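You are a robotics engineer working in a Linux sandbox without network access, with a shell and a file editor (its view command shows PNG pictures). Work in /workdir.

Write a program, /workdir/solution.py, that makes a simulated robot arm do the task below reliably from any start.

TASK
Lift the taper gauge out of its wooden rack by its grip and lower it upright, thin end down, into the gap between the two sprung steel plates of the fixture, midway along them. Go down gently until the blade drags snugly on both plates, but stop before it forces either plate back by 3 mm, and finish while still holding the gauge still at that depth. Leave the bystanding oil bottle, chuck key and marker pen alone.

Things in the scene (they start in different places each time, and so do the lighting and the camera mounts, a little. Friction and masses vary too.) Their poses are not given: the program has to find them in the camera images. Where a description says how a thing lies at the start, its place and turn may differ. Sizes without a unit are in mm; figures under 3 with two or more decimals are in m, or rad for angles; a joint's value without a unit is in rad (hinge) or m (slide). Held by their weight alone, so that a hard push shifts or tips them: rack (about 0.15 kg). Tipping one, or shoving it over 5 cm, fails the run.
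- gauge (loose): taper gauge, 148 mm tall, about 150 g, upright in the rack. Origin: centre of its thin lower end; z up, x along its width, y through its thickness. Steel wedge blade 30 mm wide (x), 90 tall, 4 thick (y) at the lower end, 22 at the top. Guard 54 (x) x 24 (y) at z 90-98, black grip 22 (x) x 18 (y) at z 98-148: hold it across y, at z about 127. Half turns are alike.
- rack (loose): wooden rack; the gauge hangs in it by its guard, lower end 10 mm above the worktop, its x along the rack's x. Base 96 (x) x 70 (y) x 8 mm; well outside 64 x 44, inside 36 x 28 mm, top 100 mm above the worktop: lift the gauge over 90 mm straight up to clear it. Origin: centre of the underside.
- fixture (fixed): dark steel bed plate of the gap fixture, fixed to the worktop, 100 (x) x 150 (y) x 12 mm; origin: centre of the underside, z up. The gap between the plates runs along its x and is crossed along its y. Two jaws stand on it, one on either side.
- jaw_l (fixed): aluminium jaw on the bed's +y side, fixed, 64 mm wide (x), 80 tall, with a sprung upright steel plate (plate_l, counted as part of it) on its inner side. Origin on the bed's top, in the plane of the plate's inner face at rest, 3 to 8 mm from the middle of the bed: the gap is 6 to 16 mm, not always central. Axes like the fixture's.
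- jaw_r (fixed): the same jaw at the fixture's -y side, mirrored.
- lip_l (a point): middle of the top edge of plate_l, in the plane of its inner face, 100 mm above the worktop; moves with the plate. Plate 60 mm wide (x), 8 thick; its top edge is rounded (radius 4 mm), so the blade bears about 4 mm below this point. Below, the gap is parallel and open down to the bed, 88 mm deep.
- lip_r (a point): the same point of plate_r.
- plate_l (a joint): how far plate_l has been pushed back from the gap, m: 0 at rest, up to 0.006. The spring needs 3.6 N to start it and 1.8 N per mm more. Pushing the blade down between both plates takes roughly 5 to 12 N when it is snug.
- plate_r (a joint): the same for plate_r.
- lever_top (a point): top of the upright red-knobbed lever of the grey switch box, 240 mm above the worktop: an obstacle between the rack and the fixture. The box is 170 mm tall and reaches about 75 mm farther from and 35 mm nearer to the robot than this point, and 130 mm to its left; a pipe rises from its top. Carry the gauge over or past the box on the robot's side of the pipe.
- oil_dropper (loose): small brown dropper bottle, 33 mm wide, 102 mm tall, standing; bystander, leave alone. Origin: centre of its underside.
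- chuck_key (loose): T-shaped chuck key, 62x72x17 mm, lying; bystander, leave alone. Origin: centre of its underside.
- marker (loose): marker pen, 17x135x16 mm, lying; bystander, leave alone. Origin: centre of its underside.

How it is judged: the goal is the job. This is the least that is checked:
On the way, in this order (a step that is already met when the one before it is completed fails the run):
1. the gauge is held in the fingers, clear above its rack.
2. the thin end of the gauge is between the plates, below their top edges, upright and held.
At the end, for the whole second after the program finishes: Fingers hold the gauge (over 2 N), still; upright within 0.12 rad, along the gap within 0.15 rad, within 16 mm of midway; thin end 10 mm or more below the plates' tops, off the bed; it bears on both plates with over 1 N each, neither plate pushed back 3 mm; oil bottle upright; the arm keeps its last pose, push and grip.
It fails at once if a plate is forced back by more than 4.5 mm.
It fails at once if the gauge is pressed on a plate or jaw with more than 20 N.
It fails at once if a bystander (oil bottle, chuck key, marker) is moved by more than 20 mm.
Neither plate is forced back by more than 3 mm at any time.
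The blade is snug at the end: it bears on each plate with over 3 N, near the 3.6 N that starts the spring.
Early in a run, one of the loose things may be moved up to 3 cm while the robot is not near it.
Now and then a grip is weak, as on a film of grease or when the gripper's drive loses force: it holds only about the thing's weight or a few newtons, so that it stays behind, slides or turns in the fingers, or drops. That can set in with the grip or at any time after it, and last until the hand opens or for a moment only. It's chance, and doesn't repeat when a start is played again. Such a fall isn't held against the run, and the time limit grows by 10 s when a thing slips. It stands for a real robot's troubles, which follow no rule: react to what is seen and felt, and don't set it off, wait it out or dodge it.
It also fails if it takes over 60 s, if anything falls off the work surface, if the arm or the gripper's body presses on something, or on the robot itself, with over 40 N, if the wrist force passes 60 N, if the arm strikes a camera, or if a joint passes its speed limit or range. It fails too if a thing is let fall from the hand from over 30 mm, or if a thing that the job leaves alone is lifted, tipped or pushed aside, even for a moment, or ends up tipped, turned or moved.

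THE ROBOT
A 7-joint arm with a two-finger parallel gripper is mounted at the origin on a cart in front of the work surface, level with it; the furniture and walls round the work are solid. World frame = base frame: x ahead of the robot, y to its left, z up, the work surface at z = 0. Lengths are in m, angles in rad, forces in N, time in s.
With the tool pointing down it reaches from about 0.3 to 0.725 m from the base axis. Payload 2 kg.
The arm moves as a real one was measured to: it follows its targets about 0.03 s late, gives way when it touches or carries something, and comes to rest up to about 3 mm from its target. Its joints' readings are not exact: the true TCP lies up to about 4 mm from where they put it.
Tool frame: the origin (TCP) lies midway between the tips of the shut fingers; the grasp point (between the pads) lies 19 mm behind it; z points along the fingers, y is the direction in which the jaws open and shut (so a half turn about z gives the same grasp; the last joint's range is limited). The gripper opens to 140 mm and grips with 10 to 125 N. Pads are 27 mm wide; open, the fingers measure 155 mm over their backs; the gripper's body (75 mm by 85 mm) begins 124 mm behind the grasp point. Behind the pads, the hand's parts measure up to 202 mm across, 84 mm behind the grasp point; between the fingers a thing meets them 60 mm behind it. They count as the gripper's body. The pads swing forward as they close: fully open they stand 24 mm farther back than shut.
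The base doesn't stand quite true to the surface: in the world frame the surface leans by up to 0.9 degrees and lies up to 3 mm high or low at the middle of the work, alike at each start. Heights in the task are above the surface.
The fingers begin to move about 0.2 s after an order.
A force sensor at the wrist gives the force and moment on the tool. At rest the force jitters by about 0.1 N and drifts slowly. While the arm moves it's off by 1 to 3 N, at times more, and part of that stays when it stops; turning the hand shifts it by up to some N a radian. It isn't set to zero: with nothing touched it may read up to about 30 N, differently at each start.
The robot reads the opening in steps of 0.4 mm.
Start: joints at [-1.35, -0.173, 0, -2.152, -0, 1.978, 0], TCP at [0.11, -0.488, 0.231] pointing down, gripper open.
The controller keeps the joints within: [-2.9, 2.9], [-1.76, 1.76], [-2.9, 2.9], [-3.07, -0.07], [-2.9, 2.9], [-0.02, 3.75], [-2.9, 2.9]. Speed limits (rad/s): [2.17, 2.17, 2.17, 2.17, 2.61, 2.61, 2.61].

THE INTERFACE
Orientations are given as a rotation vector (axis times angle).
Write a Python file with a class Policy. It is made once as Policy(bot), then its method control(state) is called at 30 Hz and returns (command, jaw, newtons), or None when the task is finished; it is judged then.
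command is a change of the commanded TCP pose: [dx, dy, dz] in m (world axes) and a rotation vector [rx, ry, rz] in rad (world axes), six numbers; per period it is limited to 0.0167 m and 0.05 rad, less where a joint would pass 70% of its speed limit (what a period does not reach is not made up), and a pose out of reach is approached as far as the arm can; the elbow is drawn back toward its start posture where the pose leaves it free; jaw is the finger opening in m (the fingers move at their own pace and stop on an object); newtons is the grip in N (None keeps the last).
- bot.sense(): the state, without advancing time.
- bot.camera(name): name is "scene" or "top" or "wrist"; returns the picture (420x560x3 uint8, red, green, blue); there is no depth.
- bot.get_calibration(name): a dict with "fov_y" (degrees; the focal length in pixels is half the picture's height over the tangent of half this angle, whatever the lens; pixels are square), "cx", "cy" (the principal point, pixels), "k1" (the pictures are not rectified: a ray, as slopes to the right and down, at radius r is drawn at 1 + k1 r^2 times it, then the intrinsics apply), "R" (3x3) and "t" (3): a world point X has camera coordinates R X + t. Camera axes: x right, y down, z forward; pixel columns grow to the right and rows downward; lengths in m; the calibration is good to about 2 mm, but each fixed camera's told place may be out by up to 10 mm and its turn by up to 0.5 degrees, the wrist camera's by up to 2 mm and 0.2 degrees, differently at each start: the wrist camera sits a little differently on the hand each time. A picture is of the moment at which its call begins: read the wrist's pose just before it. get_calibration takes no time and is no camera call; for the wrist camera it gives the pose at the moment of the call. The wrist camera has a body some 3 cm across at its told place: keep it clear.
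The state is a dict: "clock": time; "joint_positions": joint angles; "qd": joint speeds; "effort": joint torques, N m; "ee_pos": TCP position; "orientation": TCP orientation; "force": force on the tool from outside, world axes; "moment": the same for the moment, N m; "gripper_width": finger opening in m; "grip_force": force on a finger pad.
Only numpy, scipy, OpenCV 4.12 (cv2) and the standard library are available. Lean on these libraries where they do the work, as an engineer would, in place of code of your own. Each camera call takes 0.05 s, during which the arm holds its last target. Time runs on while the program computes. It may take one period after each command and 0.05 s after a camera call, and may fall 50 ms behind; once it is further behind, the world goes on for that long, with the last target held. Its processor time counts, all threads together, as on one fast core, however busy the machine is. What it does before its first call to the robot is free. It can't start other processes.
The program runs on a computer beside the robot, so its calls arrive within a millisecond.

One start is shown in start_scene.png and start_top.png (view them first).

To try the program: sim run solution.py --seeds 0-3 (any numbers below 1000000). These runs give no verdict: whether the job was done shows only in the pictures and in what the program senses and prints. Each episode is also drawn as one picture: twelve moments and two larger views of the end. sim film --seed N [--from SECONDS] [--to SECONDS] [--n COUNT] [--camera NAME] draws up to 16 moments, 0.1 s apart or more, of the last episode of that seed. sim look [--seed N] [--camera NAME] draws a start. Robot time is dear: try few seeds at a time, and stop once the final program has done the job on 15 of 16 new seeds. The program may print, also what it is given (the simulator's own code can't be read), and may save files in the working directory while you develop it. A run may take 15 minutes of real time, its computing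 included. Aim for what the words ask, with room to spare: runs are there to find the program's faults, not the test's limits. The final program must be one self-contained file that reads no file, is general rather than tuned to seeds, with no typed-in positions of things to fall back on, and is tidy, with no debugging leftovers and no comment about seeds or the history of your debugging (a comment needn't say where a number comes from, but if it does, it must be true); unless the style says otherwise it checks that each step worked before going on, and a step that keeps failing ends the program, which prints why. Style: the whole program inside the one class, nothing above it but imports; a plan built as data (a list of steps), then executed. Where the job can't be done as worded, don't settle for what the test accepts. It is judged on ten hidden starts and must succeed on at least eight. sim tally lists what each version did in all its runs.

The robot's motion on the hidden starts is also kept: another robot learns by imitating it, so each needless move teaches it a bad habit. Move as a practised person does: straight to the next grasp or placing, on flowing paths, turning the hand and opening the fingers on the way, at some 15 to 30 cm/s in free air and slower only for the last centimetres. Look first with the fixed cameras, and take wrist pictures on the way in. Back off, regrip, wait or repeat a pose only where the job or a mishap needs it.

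View /workdir/start_scene.png

View /workdir/start_top.png

```bash
cd /workdir; ls -la; sim --help; sim run --help; sim look --help; sim film --help; nproc; python3 -c "import cv2,scipy;print(cv2.__version__,scipy.__version__)"; python3 -c "import matplotlib"
```

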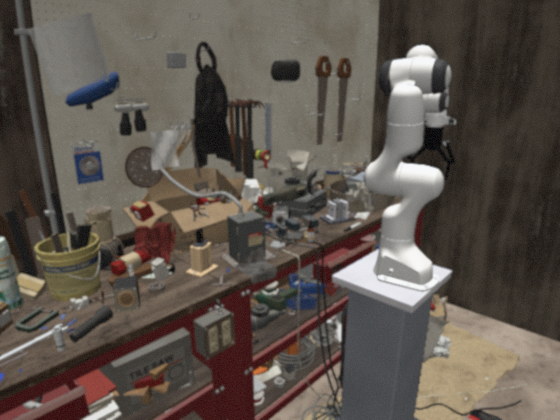

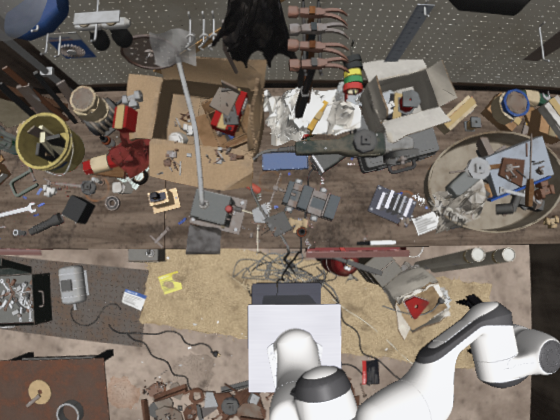

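```text
total 764
drwxr-xr-x  3 agent agent   4096 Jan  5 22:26 .
drwxr-xr-x 23 root  root    4096 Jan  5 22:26 ..
drwxr-xr-x  2 agent agent   4096 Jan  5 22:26 pics
-rw-r--r--  1 agent agent 396712 Jan  1  1970 start_scene.png
-rw-r--r--  1 agent agent 371420 Jan  1  1970 start_top.png
usage: sim [-h] {run,look,film,tally} ...

positional arguments:
  {run,look,film,tally}

options:
  -h, --help            show this help message and exit
usage: sim run [-h] [--seeds SEEDS] [--film] program

positional arguments:
  program

options:
  -h, --help     show this help message and exit
  --seeds SEEDS
  --film
usage: sim look [-h] [--seed SEED] [--camera CAMERA]

options:
  -h, --help       show this help message and exit
  --seed SEED
  --camera CAMERA
usage: sim film [-h] [--seed SEED] [--from START] [--to STOP] [--n N]
                [--camera CAMERA]

options:
  -h, --help       show this help message and exit
  --seed SEED
  --from START
  --to STOP
  --n N
  --camera CAMERA
4
4.12.0 1.16.1
Traceback (most recent call last):
  File "<string>", line 1, in <module>
    import matplotlib
ModuleNotFoundError: No module named 'matplotlib'
```

```bash
cd /workdir; for s in 0 1 2 3; do sim look --seed $s --camera top; done; sim look --seed 0 --camera wrist; sim look --seed 0; ls -la pics; sim tally
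```

```bash
cd /workdir; mkdir -p d; cat > p0.py <<'E'
import numpy as np, pickle, os, time
class Policy:
    def __init__(s,bot):
        s.bot=bot
        out={}
        for n in ('scene','top','wrist'):
            out[n]=(bot.camera(n),bot.get_calibration(n))
            print(n,out[n][1])
        out['state']=bot.sense(); print(out['state']); print(os.getcwd())
        pickle.dump(out,open('d/start_%d.pkl'%(time.time_ns()),'wb'))
    def control(s,st): return None
E
time sim run p0.py --seeds 0; ls d pics
```

```text
picture: /workdir/pics/look_1.png
picture: /workdir/pics/look_2.png
picture: /workdir/pics/look_3.png
picture: /workdir/pics/look_4.png
picture: /workdir/pics/look_5.png
picture: /workdir/pics/look_6.png
total 2192
drwxr-xr-x 2 agent agent   4096 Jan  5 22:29 .
drwxr-xr-x 3 agent agent   4096 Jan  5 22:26 ..
-rw-r--r-- 1 agent agent 361391 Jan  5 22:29 look_1.png
-rw-r--r-- 1 agent agent 365706 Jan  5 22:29 look_2.png
-rw-r--r-- 1 agent agent 373181 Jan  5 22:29 look_3.png
-rw-r--r-- 1 agent agent 365114 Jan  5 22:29 look_4.png
-rw-r--r-- 1 agent agent 369269 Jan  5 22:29 look_5.png
-rw-r--r-- 1 agent agent 381563 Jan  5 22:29 look_6.png
no runs yet
```

```text
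seed 0: ran (1.45 s)
  peaks (forces smoothed over 0.04 s; joint_speed as a share of its limit): {'wrist_N': 0.05, 'joint_speed': 0.0}
  printed:
    scene {'fov_y': 56.937746106199775, 'cx': 278.23556635361683, 'cy': 211.1315807197035, 'k1': -0.07541118499824015, 'R': array([[-0.73222949, -0.68038401, -0.03029161],
           [-0.17811032,  0.23423258, -0.9557258 ],
           [ 0.65735584, -0.69441537, -0.29269541]]), 't': array([0.37356895, 0.20080886, 1.33152041])}
    top {'fov_y': 52.5178964659582, 'cx': 272.74004521973984, 'cy': 211.2092873810128, 'k1': -0.1286329224979682, 'R': array([[-1.92211518e-04, -9.99998171e-01,  1.90300397e-03],
           [-9.93664354e-01, -2.28818687e-05, -1.12388394e-01],
           [ 1.12388232e-01, -1.91254956e-03, -9.93662532e-01]]), 't': array([0.10090991, 0.49697091, 1.41472934])}
    wrist {'fov_y': 67.38441470987951, 'cx': 281.4443711447795, 'cy': 204.18241553558468, 'k1': -0.047626145850078905, 'R': array([[ 9.75625155e-01,  2.19442808e-01,  6.41242939e-04],
           [ 2.14495153e-01, -9.54237201e-01,  2.08382327e-01],
           [ 4.63399008e-02, -2.03165497e-01, -9.78047235e-01]]), 't': array([-0.01672251, -0.51403039,  0.35479722])}
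    {'clock': 0.15, 'joint_positions': array([-1.34999625e+00, -1.74151439e-01,  3.96221659e-05, -2.15389677e+00,
           -4.80644857e-05,  1.97774572e+00,  7.77325150e-07]), 'qd': array([-1.45403613e-03,  3.98864775e-04, -9.32819833e-04,  1.70288028e-04,
            7.17497391e-05, -1.26487551e-03, -8.82655674e-04]), 'effort': array([ -0.14289202, -25.93670765,  -0.26617647,  24.75228543,
             0.70780218,   2.82122535,  -0.05080532]), 'ee_pos': array([ 0.1092772 , -0.48682302,  0.2304751 ]), 'orientation': array([-2.45177792,  1.9623414 ,  0.00250132]), 'force': array([ 2.55360571,  4.71973875, -7.76799523]), 'moment': array([ 0.16685497, -0.00910521,  0.0455066 ]), 'grip_force': 0.0, 'gripper_width': 0.140049}
    /workdir
1 run
d:
start_1799188160702904057.pkl

pics:
look_1.png
look_2.png
look_3.png
look_4.png
look_5.png
look_6.png

real	0m3.256s
user	0m0.011s
sys	0m0.019s
```

```bash
cd /workdir; cat > v.py <<'E'
import cv2,numpy as np
ims=[cv2.resize(cv2.imread('pics/look_%d.png'%i)[140:270,100:470],None,fx=4,fy=4,interpolation=cv2.INTER_CUBIC) for i in (1,2,3,4)]
cv2.imwrite('d/a.png',np.vstack(ims[:2]));cv2.imwrite('d/b.png',np.vstack(ims[2:]))
cv2.imwrite('d/c.png',cv2.resize(cv2.imread('pics/look_6.png')[110:320,110:420],None,fx=4,fy=4,interpolation=cv2.INTER_CUBIC))
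E
python3 v.py
```

View /workdir/d/a.png

View /workdir/d/b.png

View /workdir/d/c.png

View /workdir/pics/look_5.png

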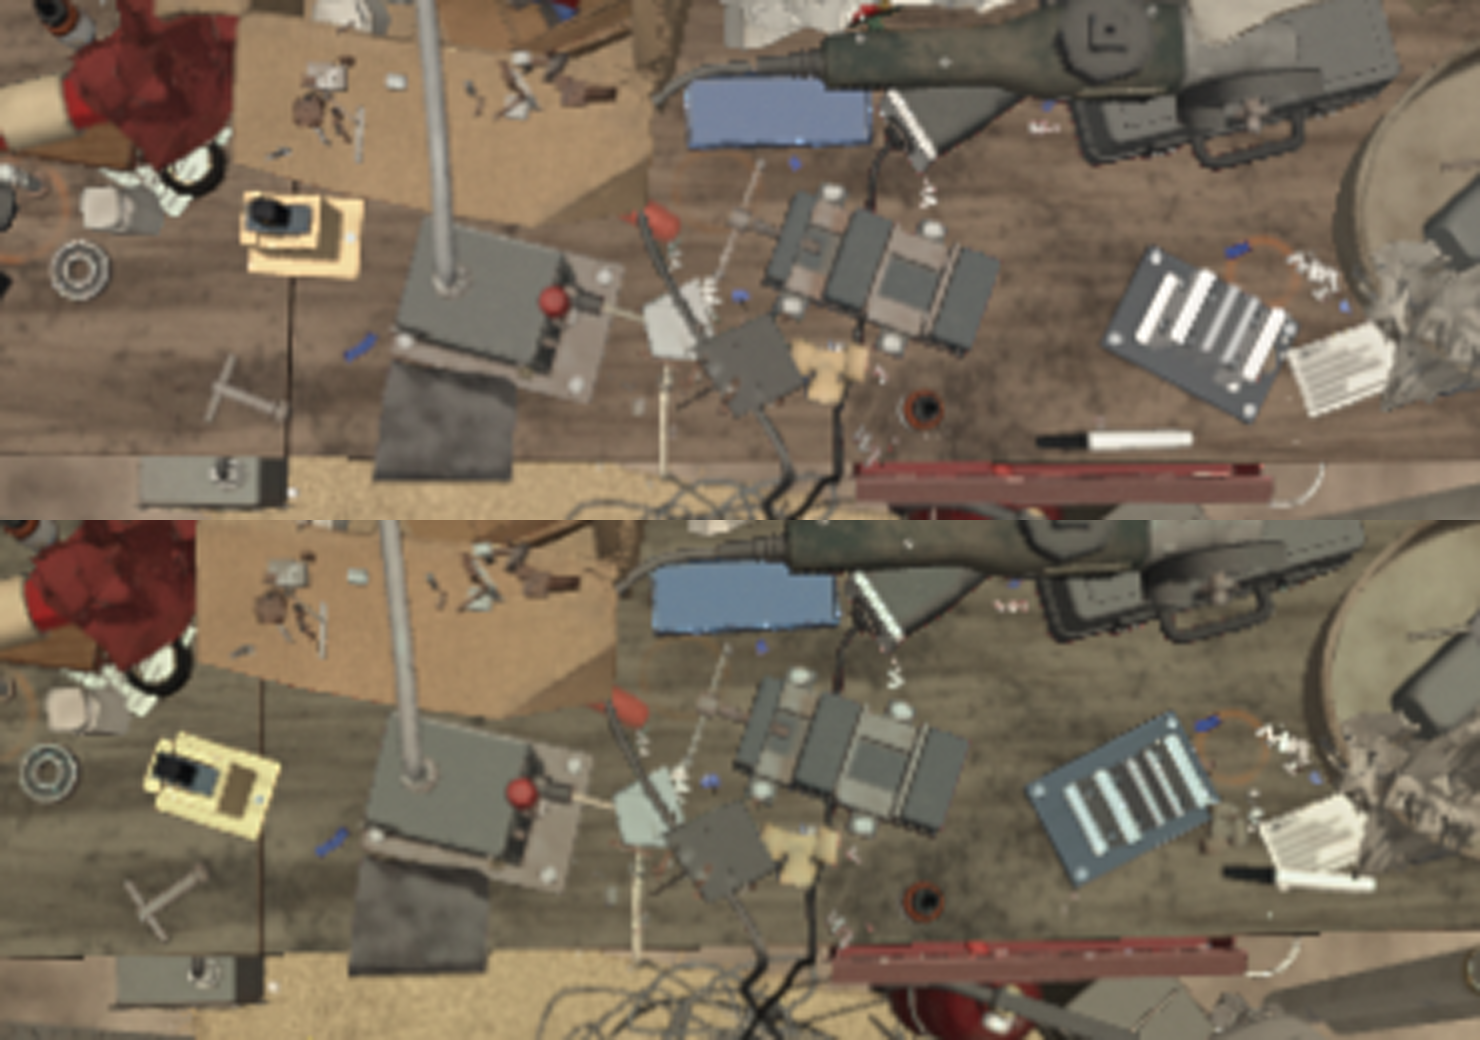

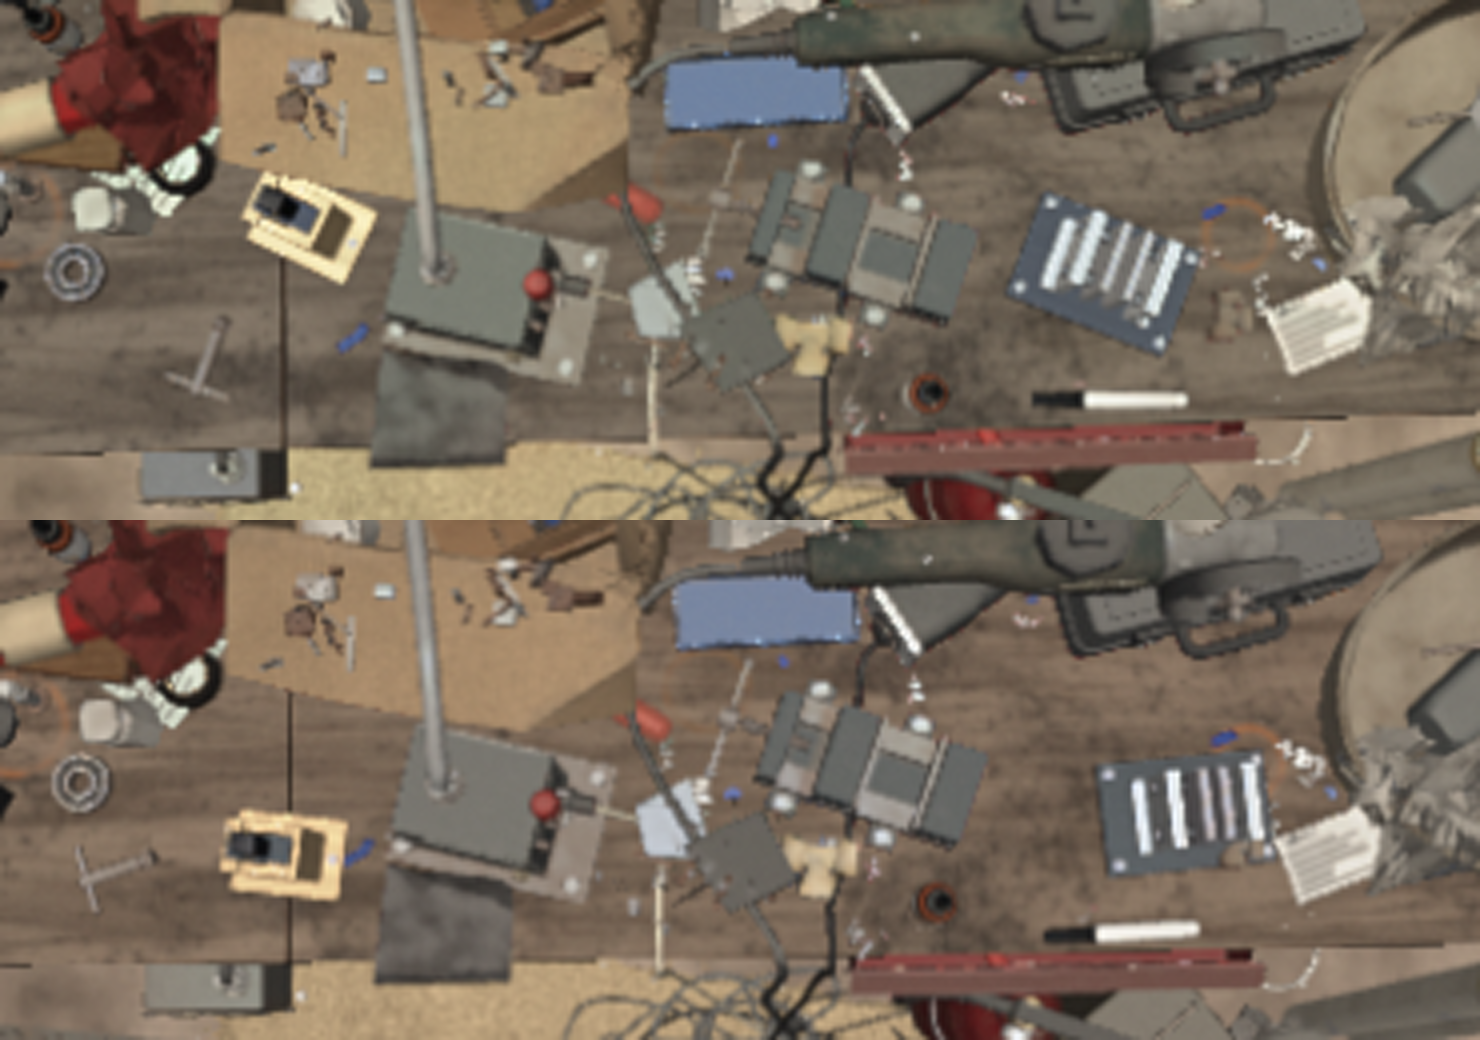

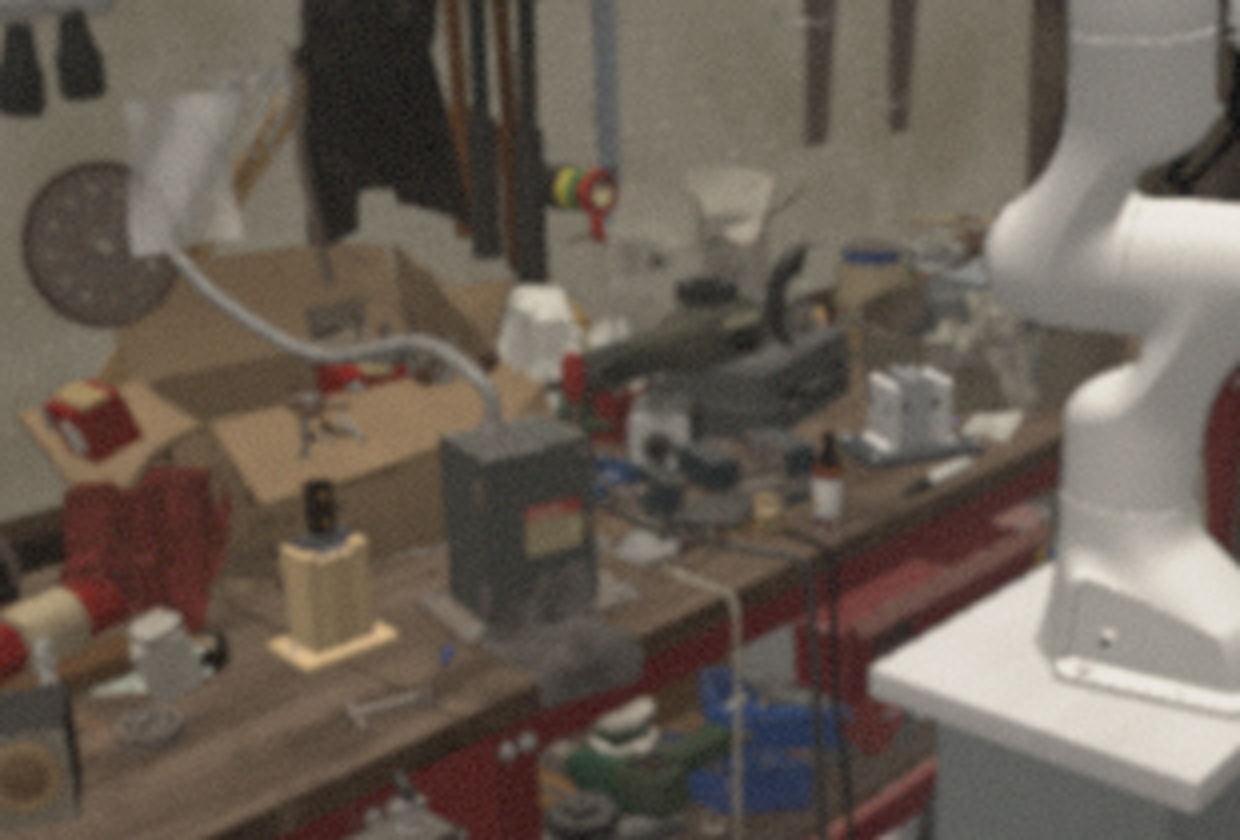

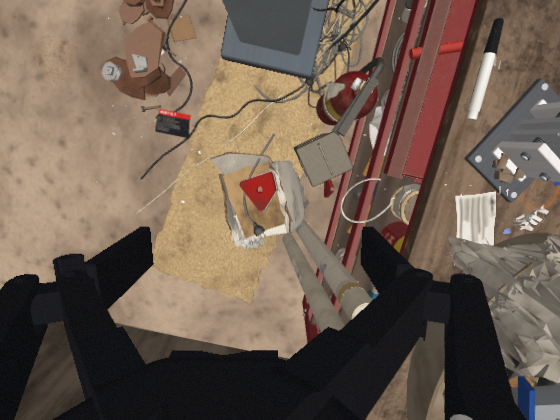

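```bash
cd /workdir; mv d/start_*.pkl d/s0.pkl; for s in 1 2 3 4 5 6 7; do sim run p0.py --seeds $s >/dev/null; mv d/start_*.pkl d/s$s.pkl; done
cat > u.py <<'E'
import cv2,numpy as np,pickle
from scipy.spatial.transform import Rotation as Rot
def proj(c,X):
    P=np.asarray(X,float)@c['R'].T+c['t']; s=P[...,:2]/P[...,2:]
    f=210/np.tan(np.radians(c['fov_y'])/2)
    return s*(1+c['k1']*(s**2).sum(-1,keepdims=True))*f+[c['cx'],c['cy']]
def rect(im,c,z,x0,x1,y0,y1,res):
    xs=np.arange(x1,x0,-res);ys=np.arange(y1,y0,-res)
    X,Y=np.meshgrid(xs,ys,indexing='ij')
    p=proj(c,np.stack([X,Y,X*0+z],-1)).astype('f4')
    return cv2.remap(im,p[...,0],p[...,1],cv2.INTER_CUBIC)
def L(f): return pickle.load(open(f,'rb'))
def W(f,im): cv2.imwrite(f,im[...,::-1])
E
cat > v.py <<'E'
from u import *
o=[]
for s in range(8):
    d=L('d/s%d.pkl'%s); im,c=d['top']
    st=d['state'];R=Rot.from_rotvec(st['orientation']).as_matrix();w=d['wrist'][1]
    print(np.round(-c['R'].T@c['t'],3),round(c['fov_y'],1),round(c['k1'],3),'wrist',np.round(R.T@(-w['R'].T@w['t']-st['ee_pos']),4),np.round(Rot.from_matrix(w['R']@R).as_euler('zyx',degrees=True),2),round(w['fov_y'],2))
    r=rect(im,c,0,0.3,0.65,-0.55,0.65,0.0015)
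    for y in np.arange(-.5,.61,.1): cv2.putText(r,'%.1f'%y,(int((.65-y)/.0015),230),0,.35,(0,255,255))
    for x in (.4,.5,.6): cv2.putText(r,'%.1f'%x,(0,int((.65-x)/.0015)),0,.35,(0,255,255))
    o.append(r)
W('d/a.png',np.hstack([np.vstack(o[:4]),np.vstack(o[4:])]))
E
python3 v.py
```

View /workdir/d/a.png

```text
[0.335 0.104 1.461] 52.5 -0.129 wrist [-0.0706 -0.0166 -0.2235] [ 9.002e+01 -4.000e-02  1.214e+01] 67.38
[0.33  0.094 1.454] 52.5 -0.129 wrist [-0.0706 -0.0166 -0.2235] [ 9.002e+01 -4.000e-02  1.214e+01] 67.38
[0.319 0.085 1.487] 52.5 -0.129 wrist [-0.0706 -0.0166 -0.2235] [ 9.002e+01 -4.000e-02  1.214e+01] 67.38
[0.334 0.085 1.481] 52.5 -0.129 wrist [-0.0706 -0.0166 -0.2235] [ 9.002e+01 -4.000e-02  1.214e+01] 67.38
[0.332 0.093 1.449] 52.5 -0.129 wrist [-0.0706 -0.0166 -0.2235] [ 9.002e+01 -4.000e-02  1.214e+01] 67.38
[0.307 0.092 1.481] 52.5 -0.129 wrist [-0.0706 -0.0166 -0.2235] [ 9.002e+01 -4.000e-02  1.214e+01] 67.38
[0.313 0.075 1.481] 52.5 -0.129 wrist [-0.0706 -0.0166 -0.2235] [ 9.002e+01 -4.000e-02  1.214e+01] 67.38
[0.329 0.103 1.45 ] 52.5 -0.129 wrist [-0.0706 -0.0166 -0.2235] [ 9.002e+01 -4.000e-02  1.214e+01] 67.38
```

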